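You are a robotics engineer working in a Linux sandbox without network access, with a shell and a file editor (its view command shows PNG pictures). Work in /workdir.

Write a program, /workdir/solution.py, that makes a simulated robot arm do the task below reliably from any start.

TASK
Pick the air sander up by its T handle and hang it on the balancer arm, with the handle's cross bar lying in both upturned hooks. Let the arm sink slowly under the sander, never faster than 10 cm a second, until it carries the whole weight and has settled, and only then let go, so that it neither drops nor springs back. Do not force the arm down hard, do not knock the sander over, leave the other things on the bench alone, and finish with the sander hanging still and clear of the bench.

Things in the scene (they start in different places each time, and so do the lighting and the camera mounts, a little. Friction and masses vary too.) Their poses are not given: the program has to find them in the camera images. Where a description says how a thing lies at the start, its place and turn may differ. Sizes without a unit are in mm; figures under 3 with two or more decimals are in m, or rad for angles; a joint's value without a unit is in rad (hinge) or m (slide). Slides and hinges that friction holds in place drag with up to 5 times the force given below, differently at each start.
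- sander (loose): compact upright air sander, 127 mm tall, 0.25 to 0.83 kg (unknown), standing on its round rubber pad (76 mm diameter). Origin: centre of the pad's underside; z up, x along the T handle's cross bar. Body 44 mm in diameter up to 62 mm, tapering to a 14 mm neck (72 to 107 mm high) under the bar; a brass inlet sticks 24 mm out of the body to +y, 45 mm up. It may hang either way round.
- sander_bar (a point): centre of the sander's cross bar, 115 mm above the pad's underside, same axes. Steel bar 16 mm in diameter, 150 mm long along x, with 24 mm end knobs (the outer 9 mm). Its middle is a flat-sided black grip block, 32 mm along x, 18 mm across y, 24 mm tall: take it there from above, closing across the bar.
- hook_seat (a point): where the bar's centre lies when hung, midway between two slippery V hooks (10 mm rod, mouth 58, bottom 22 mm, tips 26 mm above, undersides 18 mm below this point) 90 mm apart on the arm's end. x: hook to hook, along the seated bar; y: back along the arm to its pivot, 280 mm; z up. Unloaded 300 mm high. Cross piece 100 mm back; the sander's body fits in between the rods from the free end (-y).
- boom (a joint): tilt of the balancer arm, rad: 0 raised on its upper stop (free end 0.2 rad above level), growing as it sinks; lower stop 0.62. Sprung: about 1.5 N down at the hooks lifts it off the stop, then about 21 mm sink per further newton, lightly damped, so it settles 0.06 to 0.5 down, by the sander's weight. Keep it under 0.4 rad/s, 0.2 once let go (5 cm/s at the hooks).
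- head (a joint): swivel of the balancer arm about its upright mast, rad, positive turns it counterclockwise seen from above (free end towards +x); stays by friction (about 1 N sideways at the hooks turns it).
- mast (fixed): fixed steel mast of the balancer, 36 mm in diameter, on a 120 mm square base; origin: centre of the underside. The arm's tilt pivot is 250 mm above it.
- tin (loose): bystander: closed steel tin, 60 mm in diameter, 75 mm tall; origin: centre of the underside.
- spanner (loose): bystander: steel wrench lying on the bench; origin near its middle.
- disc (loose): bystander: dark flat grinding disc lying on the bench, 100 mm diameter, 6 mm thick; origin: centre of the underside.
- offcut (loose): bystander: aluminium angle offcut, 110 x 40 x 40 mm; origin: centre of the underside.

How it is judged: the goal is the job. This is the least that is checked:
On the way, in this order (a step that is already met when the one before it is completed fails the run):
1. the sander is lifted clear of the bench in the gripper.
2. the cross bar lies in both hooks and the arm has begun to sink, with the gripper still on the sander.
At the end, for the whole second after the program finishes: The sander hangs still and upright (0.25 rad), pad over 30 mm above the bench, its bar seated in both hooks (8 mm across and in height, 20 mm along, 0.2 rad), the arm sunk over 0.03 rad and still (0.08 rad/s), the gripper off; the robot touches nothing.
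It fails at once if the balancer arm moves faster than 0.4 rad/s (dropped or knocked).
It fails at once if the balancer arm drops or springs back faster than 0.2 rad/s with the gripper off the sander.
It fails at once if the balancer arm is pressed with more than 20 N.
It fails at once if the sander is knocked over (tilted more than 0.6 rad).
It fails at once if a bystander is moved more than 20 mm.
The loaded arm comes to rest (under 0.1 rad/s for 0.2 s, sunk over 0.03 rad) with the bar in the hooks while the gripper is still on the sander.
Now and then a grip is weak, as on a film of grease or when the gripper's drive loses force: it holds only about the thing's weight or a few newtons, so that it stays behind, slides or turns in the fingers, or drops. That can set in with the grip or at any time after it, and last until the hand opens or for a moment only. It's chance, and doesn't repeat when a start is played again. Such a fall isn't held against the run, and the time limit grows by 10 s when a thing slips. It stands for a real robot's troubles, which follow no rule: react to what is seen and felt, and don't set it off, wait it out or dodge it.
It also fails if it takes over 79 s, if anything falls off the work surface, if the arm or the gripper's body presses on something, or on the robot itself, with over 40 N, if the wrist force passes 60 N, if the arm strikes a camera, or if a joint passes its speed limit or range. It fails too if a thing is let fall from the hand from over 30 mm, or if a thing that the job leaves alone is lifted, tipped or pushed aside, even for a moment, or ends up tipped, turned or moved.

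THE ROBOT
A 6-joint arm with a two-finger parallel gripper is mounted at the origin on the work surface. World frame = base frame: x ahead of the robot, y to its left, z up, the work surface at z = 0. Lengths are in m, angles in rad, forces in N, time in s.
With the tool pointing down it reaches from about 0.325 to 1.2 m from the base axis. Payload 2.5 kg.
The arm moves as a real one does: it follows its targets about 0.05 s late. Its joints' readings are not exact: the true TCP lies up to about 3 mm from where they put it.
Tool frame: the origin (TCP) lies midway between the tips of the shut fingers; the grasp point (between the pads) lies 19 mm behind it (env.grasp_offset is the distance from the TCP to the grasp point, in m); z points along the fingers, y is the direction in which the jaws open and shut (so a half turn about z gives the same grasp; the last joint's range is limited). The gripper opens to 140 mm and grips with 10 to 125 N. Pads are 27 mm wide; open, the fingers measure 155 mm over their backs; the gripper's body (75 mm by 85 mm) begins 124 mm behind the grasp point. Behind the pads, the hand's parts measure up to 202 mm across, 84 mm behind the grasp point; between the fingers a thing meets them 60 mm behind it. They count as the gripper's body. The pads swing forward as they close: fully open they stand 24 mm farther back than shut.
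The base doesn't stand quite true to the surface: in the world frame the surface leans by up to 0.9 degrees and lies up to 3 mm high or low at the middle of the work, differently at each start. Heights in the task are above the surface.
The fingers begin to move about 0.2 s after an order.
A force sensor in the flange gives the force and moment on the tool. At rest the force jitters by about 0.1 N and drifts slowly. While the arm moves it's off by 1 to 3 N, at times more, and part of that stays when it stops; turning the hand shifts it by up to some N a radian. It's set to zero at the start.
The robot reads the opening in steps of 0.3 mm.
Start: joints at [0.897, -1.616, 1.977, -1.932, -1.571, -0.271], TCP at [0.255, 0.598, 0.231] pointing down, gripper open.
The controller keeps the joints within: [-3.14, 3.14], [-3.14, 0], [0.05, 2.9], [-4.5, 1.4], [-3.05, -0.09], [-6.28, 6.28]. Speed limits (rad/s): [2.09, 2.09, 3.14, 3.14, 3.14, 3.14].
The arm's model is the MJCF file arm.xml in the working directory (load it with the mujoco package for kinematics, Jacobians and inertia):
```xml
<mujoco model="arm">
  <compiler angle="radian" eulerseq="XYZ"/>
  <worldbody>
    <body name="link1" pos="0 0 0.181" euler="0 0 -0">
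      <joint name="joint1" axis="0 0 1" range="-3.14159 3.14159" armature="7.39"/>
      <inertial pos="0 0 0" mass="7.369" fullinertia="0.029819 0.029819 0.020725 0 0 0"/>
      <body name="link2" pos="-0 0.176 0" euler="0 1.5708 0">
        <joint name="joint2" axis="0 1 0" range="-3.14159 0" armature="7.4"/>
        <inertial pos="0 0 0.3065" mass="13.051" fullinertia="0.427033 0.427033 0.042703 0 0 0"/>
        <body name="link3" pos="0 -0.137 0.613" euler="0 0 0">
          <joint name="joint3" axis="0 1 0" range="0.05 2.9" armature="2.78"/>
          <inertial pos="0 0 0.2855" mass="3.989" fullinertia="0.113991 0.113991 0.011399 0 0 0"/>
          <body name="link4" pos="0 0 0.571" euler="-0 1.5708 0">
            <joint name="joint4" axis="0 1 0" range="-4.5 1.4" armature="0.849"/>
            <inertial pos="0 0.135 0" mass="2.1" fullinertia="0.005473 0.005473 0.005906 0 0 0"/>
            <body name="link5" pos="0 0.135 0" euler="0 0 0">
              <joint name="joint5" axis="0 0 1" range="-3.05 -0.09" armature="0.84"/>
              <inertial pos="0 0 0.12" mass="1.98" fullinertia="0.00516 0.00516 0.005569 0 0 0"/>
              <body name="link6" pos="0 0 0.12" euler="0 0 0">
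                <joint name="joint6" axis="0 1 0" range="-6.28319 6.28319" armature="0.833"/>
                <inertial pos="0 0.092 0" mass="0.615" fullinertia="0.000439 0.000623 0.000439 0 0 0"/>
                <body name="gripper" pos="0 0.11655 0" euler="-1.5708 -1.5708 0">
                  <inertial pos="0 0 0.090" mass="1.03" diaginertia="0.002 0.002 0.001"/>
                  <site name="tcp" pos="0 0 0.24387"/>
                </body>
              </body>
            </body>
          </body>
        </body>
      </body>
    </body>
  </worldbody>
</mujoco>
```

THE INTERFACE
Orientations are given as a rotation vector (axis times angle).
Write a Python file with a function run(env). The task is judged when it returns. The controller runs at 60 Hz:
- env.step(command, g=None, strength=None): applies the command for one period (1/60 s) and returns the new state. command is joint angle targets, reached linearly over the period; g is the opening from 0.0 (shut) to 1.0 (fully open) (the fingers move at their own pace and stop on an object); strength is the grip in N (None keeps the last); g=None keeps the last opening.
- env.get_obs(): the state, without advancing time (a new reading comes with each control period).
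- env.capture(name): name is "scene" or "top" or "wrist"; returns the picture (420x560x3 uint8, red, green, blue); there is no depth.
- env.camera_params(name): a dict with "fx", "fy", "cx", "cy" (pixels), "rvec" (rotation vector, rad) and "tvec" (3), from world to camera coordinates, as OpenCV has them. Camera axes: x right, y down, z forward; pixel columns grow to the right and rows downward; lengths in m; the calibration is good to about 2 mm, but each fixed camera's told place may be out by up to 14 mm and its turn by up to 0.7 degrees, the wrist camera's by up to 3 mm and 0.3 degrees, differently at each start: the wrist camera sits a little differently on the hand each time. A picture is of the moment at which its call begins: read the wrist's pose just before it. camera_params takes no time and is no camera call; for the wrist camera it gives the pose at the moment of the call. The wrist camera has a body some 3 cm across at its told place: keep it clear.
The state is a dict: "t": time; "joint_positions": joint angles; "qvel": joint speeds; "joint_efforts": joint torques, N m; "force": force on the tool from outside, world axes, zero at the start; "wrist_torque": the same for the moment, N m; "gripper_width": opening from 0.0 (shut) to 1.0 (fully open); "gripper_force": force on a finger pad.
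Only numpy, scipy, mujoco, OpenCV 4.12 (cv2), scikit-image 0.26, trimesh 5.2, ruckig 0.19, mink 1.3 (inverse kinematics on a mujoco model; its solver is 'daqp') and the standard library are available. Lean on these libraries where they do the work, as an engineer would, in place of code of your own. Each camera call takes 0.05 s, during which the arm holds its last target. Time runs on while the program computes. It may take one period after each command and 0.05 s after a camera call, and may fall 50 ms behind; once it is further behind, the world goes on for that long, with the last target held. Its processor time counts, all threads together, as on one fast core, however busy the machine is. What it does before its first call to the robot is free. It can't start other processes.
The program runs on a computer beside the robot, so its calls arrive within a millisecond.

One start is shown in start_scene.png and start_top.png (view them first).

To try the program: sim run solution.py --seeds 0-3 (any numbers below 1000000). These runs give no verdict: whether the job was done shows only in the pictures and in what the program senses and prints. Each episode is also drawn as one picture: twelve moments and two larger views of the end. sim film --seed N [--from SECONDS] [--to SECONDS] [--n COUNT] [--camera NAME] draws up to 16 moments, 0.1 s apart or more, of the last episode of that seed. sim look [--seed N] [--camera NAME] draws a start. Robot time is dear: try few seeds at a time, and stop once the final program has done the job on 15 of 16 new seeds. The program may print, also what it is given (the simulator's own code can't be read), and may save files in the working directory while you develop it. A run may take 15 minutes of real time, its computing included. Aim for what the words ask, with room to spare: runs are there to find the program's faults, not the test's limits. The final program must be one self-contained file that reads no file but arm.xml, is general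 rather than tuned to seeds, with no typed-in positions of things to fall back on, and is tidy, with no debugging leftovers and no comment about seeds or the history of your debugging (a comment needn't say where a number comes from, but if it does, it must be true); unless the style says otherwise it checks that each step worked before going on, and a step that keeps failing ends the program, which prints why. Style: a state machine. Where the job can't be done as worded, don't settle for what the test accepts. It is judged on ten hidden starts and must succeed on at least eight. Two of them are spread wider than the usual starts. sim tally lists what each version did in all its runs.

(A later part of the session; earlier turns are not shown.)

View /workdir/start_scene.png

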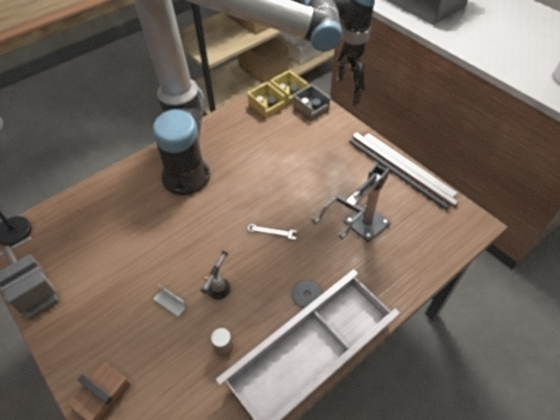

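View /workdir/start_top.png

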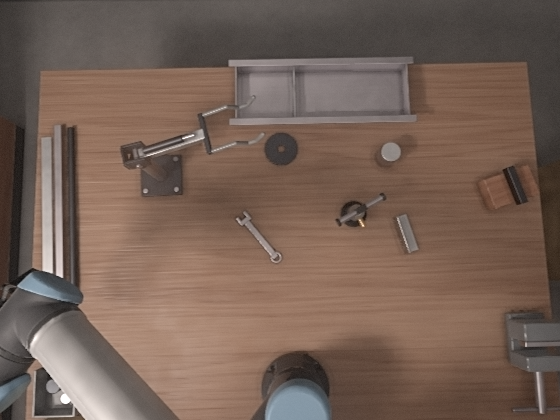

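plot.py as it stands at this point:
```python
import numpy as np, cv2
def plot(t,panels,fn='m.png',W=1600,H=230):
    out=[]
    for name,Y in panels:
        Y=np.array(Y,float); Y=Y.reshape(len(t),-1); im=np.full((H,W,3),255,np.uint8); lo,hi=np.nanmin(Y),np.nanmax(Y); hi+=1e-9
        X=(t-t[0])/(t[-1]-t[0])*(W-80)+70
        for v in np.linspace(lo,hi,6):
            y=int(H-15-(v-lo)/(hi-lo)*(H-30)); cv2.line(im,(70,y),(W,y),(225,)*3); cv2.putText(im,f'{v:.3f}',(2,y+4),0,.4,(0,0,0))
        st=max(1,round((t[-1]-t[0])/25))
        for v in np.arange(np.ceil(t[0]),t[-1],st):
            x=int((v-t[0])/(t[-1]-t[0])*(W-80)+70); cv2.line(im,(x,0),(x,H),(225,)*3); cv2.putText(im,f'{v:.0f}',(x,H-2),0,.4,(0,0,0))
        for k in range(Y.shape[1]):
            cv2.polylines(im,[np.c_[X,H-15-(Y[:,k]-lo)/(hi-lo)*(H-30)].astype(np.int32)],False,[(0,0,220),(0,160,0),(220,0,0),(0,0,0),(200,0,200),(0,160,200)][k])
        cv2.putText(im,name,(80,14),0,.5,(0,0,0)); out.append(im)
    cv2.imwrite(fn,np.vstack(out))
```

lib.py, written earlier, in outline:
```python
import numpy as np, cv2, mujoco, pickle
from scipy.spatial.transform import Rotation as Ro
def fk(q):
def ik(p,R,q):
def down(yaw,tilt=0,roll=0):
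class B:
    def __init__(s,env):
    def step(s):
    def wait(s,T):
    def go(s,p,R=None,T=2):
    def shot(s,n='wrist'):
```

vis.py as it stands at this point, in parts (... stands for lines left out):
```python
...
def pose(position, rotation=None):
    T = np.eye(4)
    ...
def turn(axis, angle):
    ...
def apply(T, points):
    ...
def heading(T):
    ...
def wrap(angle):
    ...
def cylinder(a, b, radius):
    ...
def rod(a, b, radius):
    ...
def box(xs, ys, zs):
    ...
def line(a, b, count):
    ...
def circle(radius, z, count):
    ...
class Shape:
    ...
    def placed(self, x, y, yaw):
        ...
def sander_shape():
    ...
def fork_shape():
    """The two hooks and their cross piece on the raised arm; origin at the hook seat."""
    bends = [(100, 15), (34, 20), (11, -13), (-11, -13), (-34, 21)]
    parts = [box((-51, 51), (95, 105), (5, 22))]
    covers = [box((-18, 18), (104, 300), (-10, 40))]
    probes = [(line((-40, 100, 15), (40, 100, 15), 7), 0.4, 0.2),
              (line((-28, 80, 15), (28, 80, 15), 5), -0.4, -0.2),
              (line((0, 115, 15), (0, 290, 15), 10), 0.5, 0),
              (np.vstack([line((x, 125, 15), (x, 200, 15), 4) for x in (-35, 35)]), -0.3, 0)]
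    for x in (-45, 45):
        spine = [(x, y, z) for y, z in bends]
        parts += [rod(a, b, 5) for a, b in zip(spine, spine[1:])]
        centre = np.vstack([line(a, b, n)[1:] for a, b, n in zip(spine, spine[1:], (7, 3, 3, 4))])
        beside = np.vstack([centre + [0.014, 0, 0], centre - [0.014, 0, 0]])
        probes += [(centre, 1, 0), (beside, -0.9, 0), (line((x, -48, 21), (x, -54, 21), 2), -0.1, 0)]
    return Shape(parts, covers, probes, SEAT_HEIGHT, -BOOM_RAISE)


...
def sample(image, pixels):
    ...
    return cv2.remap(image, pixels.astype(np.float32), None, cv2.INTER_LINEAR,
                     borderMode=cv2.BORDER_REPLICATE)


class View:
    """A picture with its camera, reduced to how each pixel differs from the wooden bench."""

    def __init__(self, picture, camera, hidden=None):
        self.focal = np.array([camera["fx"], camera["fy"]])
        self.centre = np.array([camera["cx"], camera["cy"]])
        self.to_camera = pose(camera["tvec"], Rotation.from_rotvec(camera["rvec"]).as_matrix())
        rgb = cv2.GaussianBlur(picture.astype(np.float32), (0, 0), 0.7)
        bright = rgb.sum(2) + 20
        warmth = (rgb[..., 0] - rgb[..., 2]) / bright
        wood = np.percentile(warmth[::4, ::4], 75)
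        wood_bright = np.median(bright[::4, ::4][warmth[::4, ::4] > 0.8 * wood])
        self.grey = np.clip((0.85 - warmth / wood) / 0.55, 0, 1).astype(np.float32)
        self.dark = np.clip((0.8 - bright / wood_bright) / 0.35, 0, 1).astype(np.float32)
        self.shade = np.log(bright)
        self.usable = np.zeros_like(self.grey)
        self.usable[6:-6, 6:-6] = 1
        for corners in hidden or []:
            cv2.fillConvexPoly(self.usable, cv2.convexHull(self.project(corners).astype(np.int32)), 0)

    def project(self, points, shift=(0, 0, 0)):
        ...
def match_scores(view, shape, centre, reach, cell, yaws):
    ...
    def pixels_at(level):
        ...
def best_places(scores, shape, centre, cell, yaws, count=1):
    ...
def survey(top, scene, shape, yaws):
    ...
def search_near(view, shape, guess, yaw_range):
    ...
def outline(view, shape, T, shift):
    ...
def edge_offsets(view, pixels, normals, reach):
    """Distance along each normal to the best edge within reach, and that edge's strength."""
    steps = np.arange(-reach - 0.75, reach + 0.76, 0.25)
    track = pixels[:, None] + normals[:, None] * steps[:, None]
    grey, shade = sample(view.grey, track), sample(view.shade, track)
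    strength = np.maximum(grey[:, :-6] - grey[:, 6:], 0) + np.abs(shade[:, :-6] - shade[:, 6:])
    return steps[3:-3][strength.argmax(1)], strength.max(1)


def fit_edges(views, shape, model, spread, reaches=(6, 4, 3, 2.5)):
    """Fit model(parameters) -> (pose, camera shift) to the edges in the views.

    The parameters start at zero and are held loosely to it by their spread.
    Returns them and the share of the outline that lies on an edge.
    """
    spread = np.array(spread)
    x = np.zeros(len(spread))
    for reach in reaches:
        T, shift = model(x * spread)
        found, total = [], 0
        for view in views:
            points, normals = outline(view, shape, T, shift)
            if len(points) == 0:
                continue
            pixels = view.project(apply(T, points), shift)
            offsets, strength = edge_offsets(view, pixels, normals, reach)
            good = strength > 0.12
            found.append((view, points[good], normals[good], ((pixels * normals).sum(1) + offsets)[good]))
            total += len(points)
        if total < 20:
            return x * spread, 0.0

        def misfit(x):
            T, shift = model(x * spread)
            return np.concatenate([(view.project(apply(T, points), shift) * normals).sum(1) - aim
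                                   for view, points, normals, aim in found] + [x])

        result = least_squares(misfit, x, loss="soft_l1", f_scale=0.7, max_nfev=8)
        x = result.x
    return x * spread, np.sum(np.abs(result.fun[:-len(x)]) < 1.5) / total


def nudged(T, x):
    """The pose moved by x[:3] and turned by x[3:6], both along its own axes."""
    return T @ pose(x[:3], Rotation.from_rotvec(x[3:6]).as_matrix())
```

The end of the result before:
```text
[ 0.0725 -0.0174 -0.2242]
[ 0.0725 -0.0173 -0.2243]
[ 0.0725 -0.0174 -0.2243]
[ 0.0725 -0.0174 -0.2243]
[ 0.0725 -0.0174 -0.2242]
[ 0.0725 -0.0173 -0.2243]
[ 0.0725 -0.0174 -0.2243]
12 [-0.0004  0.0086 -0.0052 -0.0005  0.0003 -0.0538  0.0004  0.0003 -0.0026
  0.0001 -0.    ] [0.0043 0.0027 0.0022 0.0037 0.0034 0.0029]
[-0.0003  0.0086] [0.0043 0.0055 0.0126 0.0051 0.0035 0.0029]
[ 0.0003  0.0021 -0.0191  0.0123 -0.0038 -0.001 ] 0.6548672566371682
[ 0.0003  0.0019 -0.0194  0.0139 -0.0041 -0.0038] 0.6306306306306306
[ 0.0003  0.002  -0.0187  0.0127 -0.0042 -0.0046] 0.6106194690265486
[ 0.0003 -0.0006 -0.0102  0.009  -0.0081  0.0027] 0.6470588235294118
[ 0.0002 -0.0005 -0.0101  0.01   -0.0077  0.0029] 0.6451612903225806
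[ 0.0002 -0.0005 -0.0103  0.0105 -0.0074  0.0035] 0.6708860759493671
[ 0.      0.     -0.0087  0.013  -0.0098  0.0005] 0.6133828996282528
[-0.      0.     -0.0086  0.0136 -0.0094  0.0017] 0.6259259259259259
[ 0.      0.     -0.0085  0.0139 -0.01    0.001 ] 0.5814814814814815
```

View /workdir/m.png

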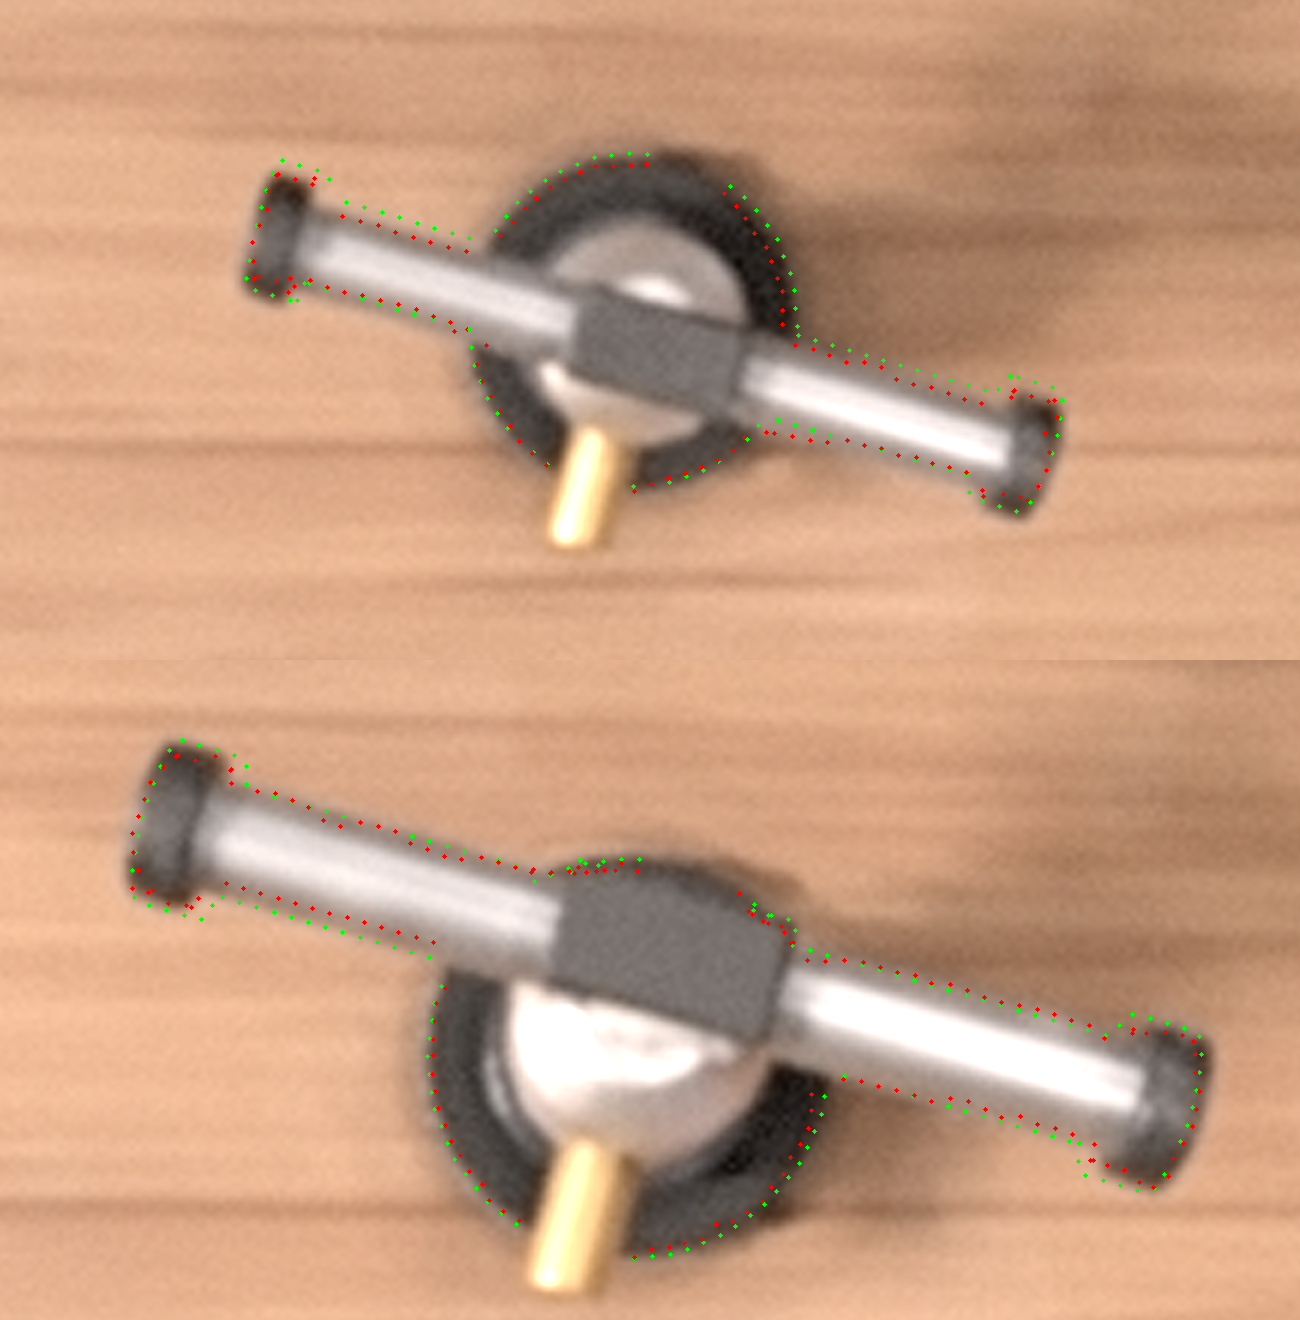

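```bash
cd /workdir; python - <<'E'
s=open('vis.py').read()
s=s.replace('''    def __init__(self, picture, camera, hidden=None):''','''    def __init__(self, picture, camera, to_base, hidden=()):''')
s=s.replace('''Rotation.from_rotvec(camera["rvec"]).as_matrix())
''','''Rotation.from_rotvec(camera["rvec"]).as_matrix()) @ to_base
''')
s=s.replace('''        self.shade = np.log(bright)
''','''        self.shade = (bright / wood_bright).astype(np.float32)
        self.warm = (warmth / wood * self.shade).astype(np.float32)
''').replace("hidden or []","hidden")
s=s.replace('''    grey, shade = sample(view.grey, track), sample(view.shade, track)
    strength = np.maximum(grey[:, :-6] - grey[:, 6:], 0) + np.abs(shade[:, :-6] - shade[:, 6:])''','''    warm, shade = sample(view.warm, track), sample(view.shade, track)
    strength = np.maximum(warm[:, 6:] - warm[:, :-6], 0) + 0.5 * np.abs(shade[:, 6:] - shade[:, :-6])''')
a=s.index('def fit_edges');b=s.index('def nudged')
s=s[:a]+'''def fit_edges(views, shape, start, spread, shift, shift_spread=1e-6, reaches=(6, 4, 3, 2.5)):
    """Fit the shape's pose, and the wrist camera's sideways mounting error, to the edges in the views.

    spread says how far each of the pose's six coordinates may be off. A last parameter takes up
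    the apparent shrinking of outlines by blur. Returns the pose, the camera shift and the share
    of the outline that lies on an edge.
    """
    def model(x):
        return nudged(start, x[:6] * spread), shift + np.r_[x[6:8] * shift_spread, 0]

    x = np.zeros(9)
    for reach in reaches:
        T, moved = model(x)
        found, total = [], 0
        for view in views:
            points, normals = outline(view, shape, T, moved)
            if len(points) == 0:
                continue
            pixels = view.project(apply(T, points), moved)
            offsets, strength = edge_offsets(view, pixels, normals, reach)
            good = strength > 0.08
            found.append((view, points[good], normals[good], ((pixels * normals).sum(1) + offsets)[good]))
            total += len(points)
        if total < 20:
            return start, shift, 0.0

        def misfit(x):
            T, moved = model(x)
            return np.concatenate([(view.project(apply(T, points), moved) * normals).sum(1) - aim + 0.5 * x[8]
                                   for view, points, normals, aim in found] + [x])

        result = least_squares(misfit, x, loss="soft_l1", f_scale=0.7, max_nfev=8)
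        x = result.x
    return *model(x), np.sum(np.abs(result.fun[:-len(x)]) < 1.2) / total


'''+s[b:]
s=s.replace("box((-51, 51), (95, 105), (5, 22))","box((-50, 50), (95, 105), (7, 22))")
open('vis.py','w').write(s)
E
cat > head.py <<'E'
"""Hang the air sander on the balancer arm.

All poses are in a level frame: the robot's base frame turned so that z is true vertical.
The hand is placed by a "stance": x, y, z of the grasp point, yaw, and lean about the closing axis.
"""
import functools
import itertools
from collections import deque
from dataclasses import dataclass

import cv2
import mink
import mujoco
import numpy as np
import ruckig
import trimesh
from scipy.linalg import null_space
from scipy.ndimage import maximum_filter
from scipy.optimize import least_squares
from scipy.spatial import ConvexHull, KDTree
from scipy.spatial.transform import Rotation
from skimage.feature import peak_local_max

DT = 1 / 60
GRAVITY = 9.81
FULL_OPENING = 0.140
WORK_REACH = 0.55           # half the side of the square searched in front of the robot

BAR_HEIGHT = 0.115
BLOCK_WIDTH = 0.018
SEAT_HEIGHT = 0.300
BOOM_LENGTH = 0.280
BOOM_RAISE = 0.2
PIVOT_HEIGHT = 0.250
PRELOAD = 1.5               # N that lift the balancer arm off its stop
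COMPLIANCE = 0.021          # m of sink per further N

HOVER = 0.385               # height of the grasp point at which the empty hand clears everything
GRIP_DEPTH = 0.003          # of the bar's centre behind the grasp point
GRIP_FORCE = 80
READY_OPENING = 0.056

# Limits of (speed, acceleration, turning speed).
FAST = (0.5, 1.4, 1.5)
CARRY = (0.25, 0.5, 1.0)
NEAR = (0.12, 0.4, 0.5)
SINK = (0.035, 0.08, 0.1)
TOUCH = (0.015, 0.08, 0.1)
PROBE = (0.004, 0.04, 0.05)


E
cat > arm.py <<'E'

# ---------------------------------------------------------------- robot

def hand_pose(stance):
    """Frame at the grasp point with x towards the camera's side and z up the hand."""
    return pose(stance[:3], turn("z", stance[3]) @ turn("y", stance[4]))


def stance_at(position, yaw, lean=0.0):
    return np.r_[position, yaw, lean]


def hand_parts(opening):
    """Convex parts that enclose the fingers and the gripper's body, in the hand frame."""
    half = opening * 500
    lag = 24 * (opening / FULL_OPENING) ** 3
    parts = [box((-39, 39), (-64, 64), (110, 215))]
    for s in (-1, 1):
        parts += [box((-15, 15), (s * (half - 1), s * (half + 9)), (lag - 21, lag + 45)),
                  np.vstack([box((-18, 18), (s * (half - 1), s * (half + 20)), [lag + 30]),
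                             box((-22, 22), (s * 8, s * (0.6 * half + 62)), (84, 124))])]
    return parts


class Robot:
    """Motion and sensing in the level frame."""

    def __init__(self, env):
        self.env = env
        self.model = mujoco.MjModel.from_xml_path("arm.xml")
        self.data = mujoco.MjData(self.model)
        self.ik = mink.Configuration(self.model)
        self.ik_task = mink.FrameTask("tcp", "site", position_cost=1.0, orientation_cost=1.0)
        self.ik_limits = [mink.ConfigurationLimit(self.model)]
        self.obs = env.get_obs()
        self.hand_to_tcp = pose([0, 0, -env.grasp_offset], turn("x", np.pi))
        self.command = np.array(self.obs["joint_positions"])
        self.ik.update(self.command)
        self.opening, self.strength = FULL_OPENING, GRIP_FORCE
        self.forces = deque([np.array(self.obs["force"])], maxlen=8)
        self.zero = np.zeros(6)
        self.to_base = self.find_level()
        hand = self.hand()
        self.stance = stance_at(hand[:3, 3], heading(hand))
        self.tilt_left = Rotation.from_matrix(hand_pose(self.stance)[:3, :3].T @ hand[:3, :3]).as_rotvec()

    def step(self):
        self.obs = self.env.step(self.command, self.opening / FULL_OPENING, self.strength)
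        self.forces.append(self.obs["force"])

    def wait(self, seconds):
        for _ in range(round(seconds / DT)):
            self.step()

    def width(self):
        return self.obs["gripper_width"] * FULL_OPENING

    def force(self):
        """Smoothed flange force: biased, but usable in motion."""
        return np.mean(self.forces, 0) @ self.to_base[:3, :3]

    def set_joints(self, joints):
        self.data.qpos[:] = joints
        mujoco.mj_forward(self.model, self.data)

    def hand(self):
        self.set_joints(self.obs["joint_positions"])
        tcp = pose(self.data.site("tcp").xpos, self.data.site("tcp").xmat.reshape(3, 3))
        return np.linalg.inv(self.to_base) @ tcp @ np.linalg.inv(self.hand_to_tcp)

    def rest(self, seconds):
        """Hold still; returns the mean joint angles and torques."""
        readings = []
        for _ in range(round(seconds / DT)):
            self.step()
            readings.append((self.obs["joint_positions"], self.obs["joint_efforts"]))
        return np.mean(readings, 0)

    def find_level(self):
        """Find the direction of gravity from the torques that hold the arm up."""
        joints, torques = self.rest(0.4)

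        def misfit(lean):
            self.model.opt.gravity[:] = Rotation.from_rotvec(np.r_[lean, 0]).apply([0, 0, -GRAVITY])
            self.set_joints(joints)
            return self.data.qfrc_bias - torques

        lean = least_squares(misfit, np.zeros(2), bounds=(-0.02, 0.02)).x
        misfit(lean)
        return pose([0, 0, 0], Rotation.from_rotvec(np.r_[lean, 0]).as_matrix())

    def load(self, seconds=0.35):
        """Force and moment on the hand at rest, about the grasp point.

        Taken from the joint torques, which unlike the flange sensor keep no trace of the last move.
        """
        self.wait(0.2)
        joints, torques = self.rest(seconds)
        point = apply(self.to_base, self.hand()[:3, 3])
        self.set_joints(joints)
        jacobian = np.zeros((6, self.model.nv))
        mujoco.mj_jac(self.model, self.data, jacobian[:3], jacobian[3:], point, self.model.body("gripper").id)
        wrench = np.linalg.solve(jacobian.T, self.data.qfrc_bias - torques)
        return (wrench.reshape(2, 3) @ self.to_base[:3, :3]).ravel() - self.zero

    def tare(self):
        self.zero = self.zero + self.load(0.6)

    def look(self, name="wrist"):
        hidden = []
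        if name == "wrist":
            self.wait(0.15)
            hidden = [apply(self.hand(), part) for part in hand_parts(self.width())]
        camera = self.env.camera_params(name)
        view = View(self.env.capture(name), camera, self.to_base, hidden)
        self.step()
        return view

    def go_to_stance(self, stance):
        self.stance = stance
        self.tilt_left *= 0.9
        hand = nudged(hand_pose(stance), np.r_[0, 0, 0, self.tilt_left])
        self.ik_task.set_target(mink.SE3.from_matrix(self.to_base @ hand @ self.hand_to_tcp))
        for _ in range(2):
            velocity = mink.solve_ik(self.ik, [self.ik_task], DT, "daqp", damping=1e-8, limits=self.ik_limits)
            self.ik.integrate_inplace(velocity, DT)
        self.command = self.ik.q.copy()
        self.step()

    def follow(self, path, pace, stop=None):
        """Follow path(0..1) -> stance. Brakes and returns False as soon as stop() is true."""
        speed, acceleration, turning = pace
        change = np.diff([path(u) for u in np.linspace(0, 1, 9)], axis=0)
        length = max(np.linalg.norm(change[:, :3], axis=1).sum(),
                     np.abs(change[:, 3:]).sum() * speed / turning, 1e-6)
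        planner, now, step = ruckig.Ruckig(1, DT), ruckig.InputParameter(1), ruckig.OutputParameter(1)
        now.current_position, now.target_position = [0.0], [length]
        now.max_velocity, now.max_acceleration, now.max_jerk = [speed], [acceleration], [8 * acceleration]
        completed, status = True, ruckig.Result.Working
        while status == ruckig.Result.Working:
            status = planner.update(now, step)
            step.pass_to_input(now)
            self.go_to_stance(path(step.new_position[0] / length))
            if completed and stop and stop():
                completed = False
                now.control_interface = ruckig.ControlInterface.Velocity
                now.max_acceleration, now.max_jerk = [2 * acceleration], [40 * acceleration]
        return completed

    def move(self, goal, pace, stop=None):
        start = self.stance
        return self.follow(lambda u: start + u * (goal - start), pace, stop)

    def move_by(self, offset, pace, stop=None):
        return self.move(self.stance + stance_at(offset, 0), pace, stop)

    def travel(self, goal):
        """Take the empty hand to a stance, crossing the bench at a safe height."""
        if self.stance[2] < HOVER - 0.001:
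            self.move_by([0, 0, HOVER - self.stance[2]], FAST)
        self.move(goal, FAST)

    def pushed(self, limit):
        """A stop condition: the flange force has changed by more than the limit."""
        before = self.force()
        return lambda: np.linalg.norm(self.force() - before) > limit

E
cat > dev.py <<'E'

import pickle, time
class Spy:
    def __init__(s,env): s.e=env; s.log=[]; s.shots=[]; s.marks=[]
    def __getattr__(s,k): return getattr(s.e,k)
    def step(s,q,g=None,st=None):
        o=s.e.step(q,g,st); s.log.append(dict(o,cmd=np.array(q),g=g)); return o
    def capture(s,n):
        c=s.e.camera_params(n); o=s.e.get_obs(); im=s.e.capture(n); s.shots.append((n,c,im,o)); return im
np.set_printoptions(precision=4,suppress=True,linewidth=150)
E
cat > e2.py <<'E'
def run(env):
    SA,FO=sander_shape(),fork_shape()
    env=Spy(env); r=Robot(env); fits=[]
    try:
        top,scene=r.look('top'),r.look('scene')
        F=survey(top,scene,FO,np.arange(-np.pi,np.pi,.08))[0]; S=survey(top,scene,SA,np.arange(0,np.pi,.15))[0]
        print(r.obs['t'],r.to_base[2],F[:3,3],S[:3,3])
        def over(T,cx,cy,yaw):
            p=apply(T,[cx,cy,0])-turn('z',yaw)@[.0725,.0174,0]; return stance_at([p[0],p[1],HOVER],yaw)
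        r.travel(over(F,0,.03,heading(F)+np.pi/2)); vs=[r.look()]; F=search_near(vs[0],FO,F,.25)
        for x in (.08,-.025):
            r.travel(over(F,x,.05,heading(F))); vs.append(r.look())
        F,sh,q=fit_edges(vs,FO,F,[.01,.01,.01,.01,.003,.1],np.zeros(3),.003); print('fork',r.obs['t'],F[:3,3],heading(F),F[2],sh,q)
        fits+=[(v,i+2,'F',F,sh) for i,v in enumerate(vs)]
        r.tare(); print('zero',r.zero)
        yaw=heading(F)+wrap(2*(heading(S)-heading(F)))/2; S=SA.placed(*S[:2,3],yaw)
        r.travel(over(S,-.04,.1,yaw)); vs=[r.look()]; S=search_near(vs[0],SA,S,.4)
        S,_,q=fit_edges(vs,SA,S,[.01,.01,.005,.002,.002,.1],sh); print('s1',S[:3,3],heading(S),q)
        r.opening=READY_OPENING
        r.travel(stance_at([*S[:2,3],HOVER],heading(S))); r.move(stance_at(S[:3,3]+[0,0,.08],heading(S)),FAST); vs.append(r.look())
        S,_,q=fit_edges(vs,SA,S,[.01,.01,.01,.002,.002,.1],sh); print('s2',r.obs['t'],S[:3,3],heading(S),q)
        fits+=[(v,i+5,'S',S,sh) for i,v in enumerate(vs)]
        r.move(stance_at(S[:3,3]-[0,0,GRIP_DEPTH],heading(S)),NEAR); print('pre',r.load())
        r.opening=0; r.wait(.9); print('grip',r.width(),r.obs['gripper_force'],r.load())
        r.move_by([0,0,.02],NEAR); w=r.load(); W=-w[2]; print('W',r.obs['t'],w)
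        def inhand():
            v=r.look(); H=r.hand(); T,_,q=fit_edges([v],SA,H@pose([0,0,GRIP_DEPTH]),[.004,.002,.01,.005,.1,.005],sh); I=np.linalg.inv(H)@T
            print('inhand',I[:3,3],Rotation.from_matrix(I[:3,:3]).as_rotvec(),q); fits.append((v,len(env.shots)-1,'S',T,sh)); return I[:3,3]
        inhand(); r.move_by([0,0,.09],CARRY)
        yaw=heading(F); Rz=turn('z',yaw); seat=F[:3,3]
        r.move(stance_at(seat+Rz@[0,-.13,.05],yaw),CARRY); off=inhand(); print(r.obs['t'],r.load())
        piv=seat+Rz@[0,.2756,-.05]
        def arc(th,rad=0): 
            R=Rz@turn('x',th); v=np.array([0,-.2756,.05]); return stance_at(piv+R@v*(1+rad/.28)-Rz@off,yaw)
        def ld(th):
            w=r.load(); R=Rz@turn('x',th-.18); return np.r_[w[:3]@R,w[3:]@Rz]
        r.move(arc(0)+[0,0,.05,0,0],NEAR); r.move(arc(-.03),NEAR); print(ld(0))
        pred=(W-1.5)*.021/.28; th=-.03
        for new in (.03,.5*pred,.9*pred):
            a=th; r.follow(lambda u:arc(a+u*(new-a)),TOUCH if a<0 else SINK); th=new; print('th',th,r.obs['t'],ld(th))
        sg=1 if th>.2 else -1
        for s in (-sg,sg):
            print('probe',s,r.obs['t']); r.move(arc(th,s*.007),PROBE); print(r.obs['t'],ld(th))
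        rad=.007*sg
        for k in range(5):
            rad-=sg*.001; r.move(arc(th,rad),PROBE); f=ld(th); print('rad',rad,f)
            if sg*f[1]<W*.4: break
        for k in range(5):
            f=ld(th); print('bal',r.obs['t'],th,f)
            if abs(f[2])<.04: break
            th-=f[2]*.021/.28; r.move(arc(th,rad),TOUCH)
        r.opening=.045; r.wait(.8); print('after',ld(th))
        for k in range(4): inhand()
        r.move_by([0,0,.08],NEAR); r.look(); r.wait(1)
    finally:
        pickle.dump((env.log,env.shots,fits and [(v.__dict__,)+tuple(x) for v,*x in fits]),open('d/e.pkl','wb'))
E
cat > show.py <<'E'
exec(open('head.py').read()+open('vis.py').read())
import pickle,sys
from plot import plot
from lib import fk,m,d
L,S,fits=pickle.load(open(sys.argv[1],'rb'))
SH={'S':sander_shape(),'F':fork_shape()};ims=[]
for vd,i,k,T,sh in fits[:12]:
    v=View.__new__(View);v.__dict__=vd;im=S[i][2][...,::-1].copy();im[v.usable==0]//=2;im[v.usable==0,0]+=60;im=cv2.resize(im,None,fx=1.5,fy=1.5)
    p,n=outline(v,SH[k],T,sh)
    for a in (v.project(apply(T,p),sh)+.5)*1.5-.5: cv2.circle(im,tuple(np.round(a).astype(int)),1,(0,255,0),-1)
    ims.append(im[:520,150:750])
while len(ims)%3: ims.append(ims[0]*0)
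cv2.imwrite('m.png',np.vstack([np.hstack(ims[i:i+3]) for i in range(0,len(ims),3)]))
t0=float(sys.argv[2]);L=[l for l in L if l['t']>t0];g=lambda k:np.array([l[k] for l in L]);P=np.array([fk(q)[0] for q in g('joint_positions')])
plot(g('t'),[('z',P[:,2]),('y',np.clip(P[:,1],P[-1,1]-.02,P[-1,1]+.02)),('F',g('force')),('M',g('wrist_torque')),('w',g('gripper_width').clip(0,.16)*140),('gf',g('gripper_force'))],'m2.png')
E
cat head.py vis.py arm.py dev.py e2.py > x.py; sim run x.py --seeds 0; python show.py d/e.pkl 14
```

```text
seed 0: stopped at 3.94 s: the program stopped with an error, or used up its computing time (3.94 s, 0.59 s of it while the program computed)
  peaks (forces smoothed over 0.04 s; joint_speed as a share of its limit): {'wrist_N': 2.41, 'joint_speed': 0.46}
  printed:
    Traceback (most recent call last):
      File "/workdir/x.py", line 492, in run
        r.travel(over(F,0,.03,heading(F)+np.pi/2)); vs=[r.look()]; F=search_near(vs[0],FO,F,.25)
                                                                     ~~~~~~~~~~~^^^^^^^^^^^^^^^^
      File "/workdir/x.py", line 228, in search_near
        return best_places(scores, shape, guess[:3, 3], cell, yaws)[0]
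               ~~~~~~~~~~~~~~~~~~~~~~~~~~~~~~~~~~~~~~~~~~~~~~~~~~~~^^^
    IndexError: list index out of range
    0.5333 [-0.0006  0.0089  1.      0.    ] [0.595 0.08  0.3  ] [ 0.55  -0.24   0.115]
seed 0 drawn, picture: /workdir/pics/film_3_0.png
1 run
Traceback (most recent call last):
  File "/workdir/show.py", line 13, in <module>
    cv2.imwrite('m.png',np.vstack([np.hstack(ims[i:i+3]) for i in range(0,len(ims),3)]))
                        ~~~~~~~~~^^^^^^^^^^^^^^^^^^^^^^^^^^^^^^^^^^^^^^^^^^^^^^^^^^^^^^
ValueError: need at least one array to concatenate
```

```bash
cd /workdir; cat > t3.py <<'E'
exec(open('head.py').read()+open('vis.py').read()+open('arm.py').read())
import pickle
from lib import fk
L,S,_=pickle.load(open('d/e.pkl','rb'))
n,c,im,o=S[2];p,R=fk(o['joint_positions']);H=pose(p,R)@np.linalg.inv(pose([0,0,-.0188],turn('x',np.pi)));print(H)
v=View(im,c,np.eye(4),[apply(H,a) for a in hand_parts(.14)]);im=im[...,::-1].copy();im[v.usable==0,0]+=80;cv2.imwrite('m.png',im)
E
python t3.py
```

View /workdir/m.png

```text
[[ 2.17489917e-02 -9.99763264e-01  6.31029098e-04  6.11729980e-01]
 [ 9.99723989e-01  2.17425199e-02 -8.89993630e-03  3.30183031e-02]
 [ 8.88410919e-03  8.24419568e-04  9.99960196e-01  3.84925808e-01]
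 [ 0.00000000e+00  0.00000000e+00  0.00000000e+00  1.00000000e+00]]
```

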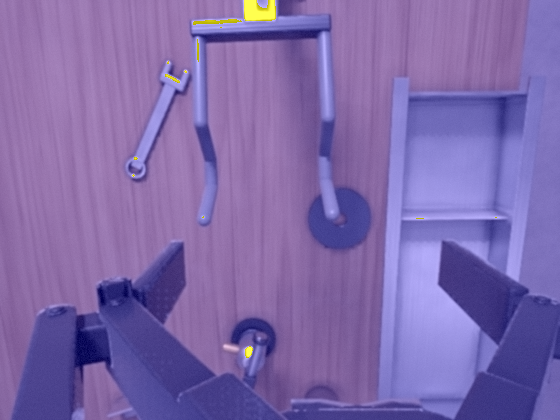

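```bash
cd /workdir; sed -i 's/(110, 215)/(110, 140)/' arm.py; python t3.py >/dev/null; cp m.png m3.png; cat head.py vis.py arm.py dev.py e2.py > x.py; sim run x.py --seeds 0; python show.py d/e.pkl 14
```

View /workdir/m.png

View /workdir/m2.png

```text
seed 0: ran (52.05 s, 1.02 s of it while the program computed)
  peaks (forces smoothed over 0.04 s; joint_speed as a share of its limit): {'wrist_N': 15.01, 'joint_speed': 0.81}
  printed:
    0.5333 [-0.0006  0.0089  1.      0.    ] [0.595 0.08  0.3  ] [ 0.55  -0.24   0.115]
    fork 6.7917 [0.5849 0.0778 0.3017] 0.018231034394044984 [-0.004  -0.22    0.9755  0.3017] [-0.0001  0.0032  0.    ] 0.9515608180839612
    zero [ 0.1156  0.0111  0.0492 -0.0018  0.0316 -0.0053]
    s1 [ 0.5434 -0.2437  0.1188] 1.2836131475679895 0.8898305084745762
    s2 11.025 [ 0.5446 -0.243   0.1142] 1.285931810426516 0.8608695652173913
    pre [ 0.0208 -0.1234 -0.0573  0.0305  0.0176  0.0075]
    grip 0.015501999999999998 79.55134749412537 [ 1.2605 -0.6739  2.22    0.0712  0.0761  0.0093]
    W 15.3417 [ 0.0319 -0.154  -7.799   0.0315  0.0041  0.0091]
    inhand [ 0.0004 -0.0004  0.0037] [0.0031 0.0081 0.0003] 0.9230769230769231
    inhand [ 0.001  -0.0004  0.0093] [ 0.0078 -0.0086 -0.0003] 0.8617021276595744
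    18.6583 [ 0.005  -0.0678 -7.7399  0.0176  0.0052  0.0067]
    [ 0.0021  1.3237 -7.607   0.0154  0.0165  0.0149]
    th 0.03 23.5083 [-0.0661  1.1461 -5.6597  0.0077 -0.0219  0.0105]
    th 0.23621295816627189 26.275 [-0.3257  0.3877 -2.9747  0.0234 -0.0148  0.0122]
    th 0.4251833246992894 28.9083 [-0.3797 -0.5043 -0.2414  0.0086 -0.0071  0.0079]
    probe -1 29.4583
    31.4417 [  0.4065 -13.3981  -0.3692   0.0786  -0.007   -0.0011]
    probe 1 31.9917
    35.725 [-0.0517 14.925   0.0518 -0.0731  0.0689 -0.0431]
    rad 0.006 [ 0.3315  6.3775 -0.2227 -0.0499  0.0376 -0.0015]
    rad 0.005 [-0.0401  5.3449 -0.2761 -0.047   0.0371 -0.0098]
    rad 0.004 [-0.0745  5.6794 -0.2931 -0.0389  0.0356 -0.0279]
    rad 0.003 [ 0.1089 -1.4336 -0.3842  0.0081  0.0208 -0.0117]
    bal 40.9583 0.4251833246992894 [ 0.1139 -1.4157 -0.3959  0.0006  0.0136 -0.012 ]
    bal 42.3917 0.4548731983450447 [-0.3015  0.3317  0.156   0.0139  0.0032 -0.0201]
    bal 43.5083 0.44317406978230633 [ 0.068  -1.4954 -0.1206  0.0051  0.0133 -0.0084]
    bal 44.575 0.45222243930091266 [-0.2319  0.0953  0.0945  0.0114  0.0057 -0.0188]
    bal 45.5917 0.445136109970823 [ 0.0337 -1.3021 -0.0686  0.0114  0.0172 -0.0016]
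    after [ 0.0044 -0.0375 -0.0093  0.0156  0.0073  0.0092]
    inhand [ 0.0005 -0.0014  0.0011] [ 0.0091 -0.0202  0.0005] 0.5909090909090909
    inhand [ 0.0006 -0.0012  0.0016] [ 0.0097 -0.0231 -0.0008] 0.6022727272727273
    inhand [ 0.0005 -0.0014  0.001 ] [ 0.0093 -0.0199  0.0005] 0.5568181818181818
    inhand [ 0.0007 -0.0015  0.0018] [ 0.0102 -0.0218  0.0007] 0.6292134831460674
seed 0 drawn, picture: /workdir/pics/film_4_0.png
1 run
```

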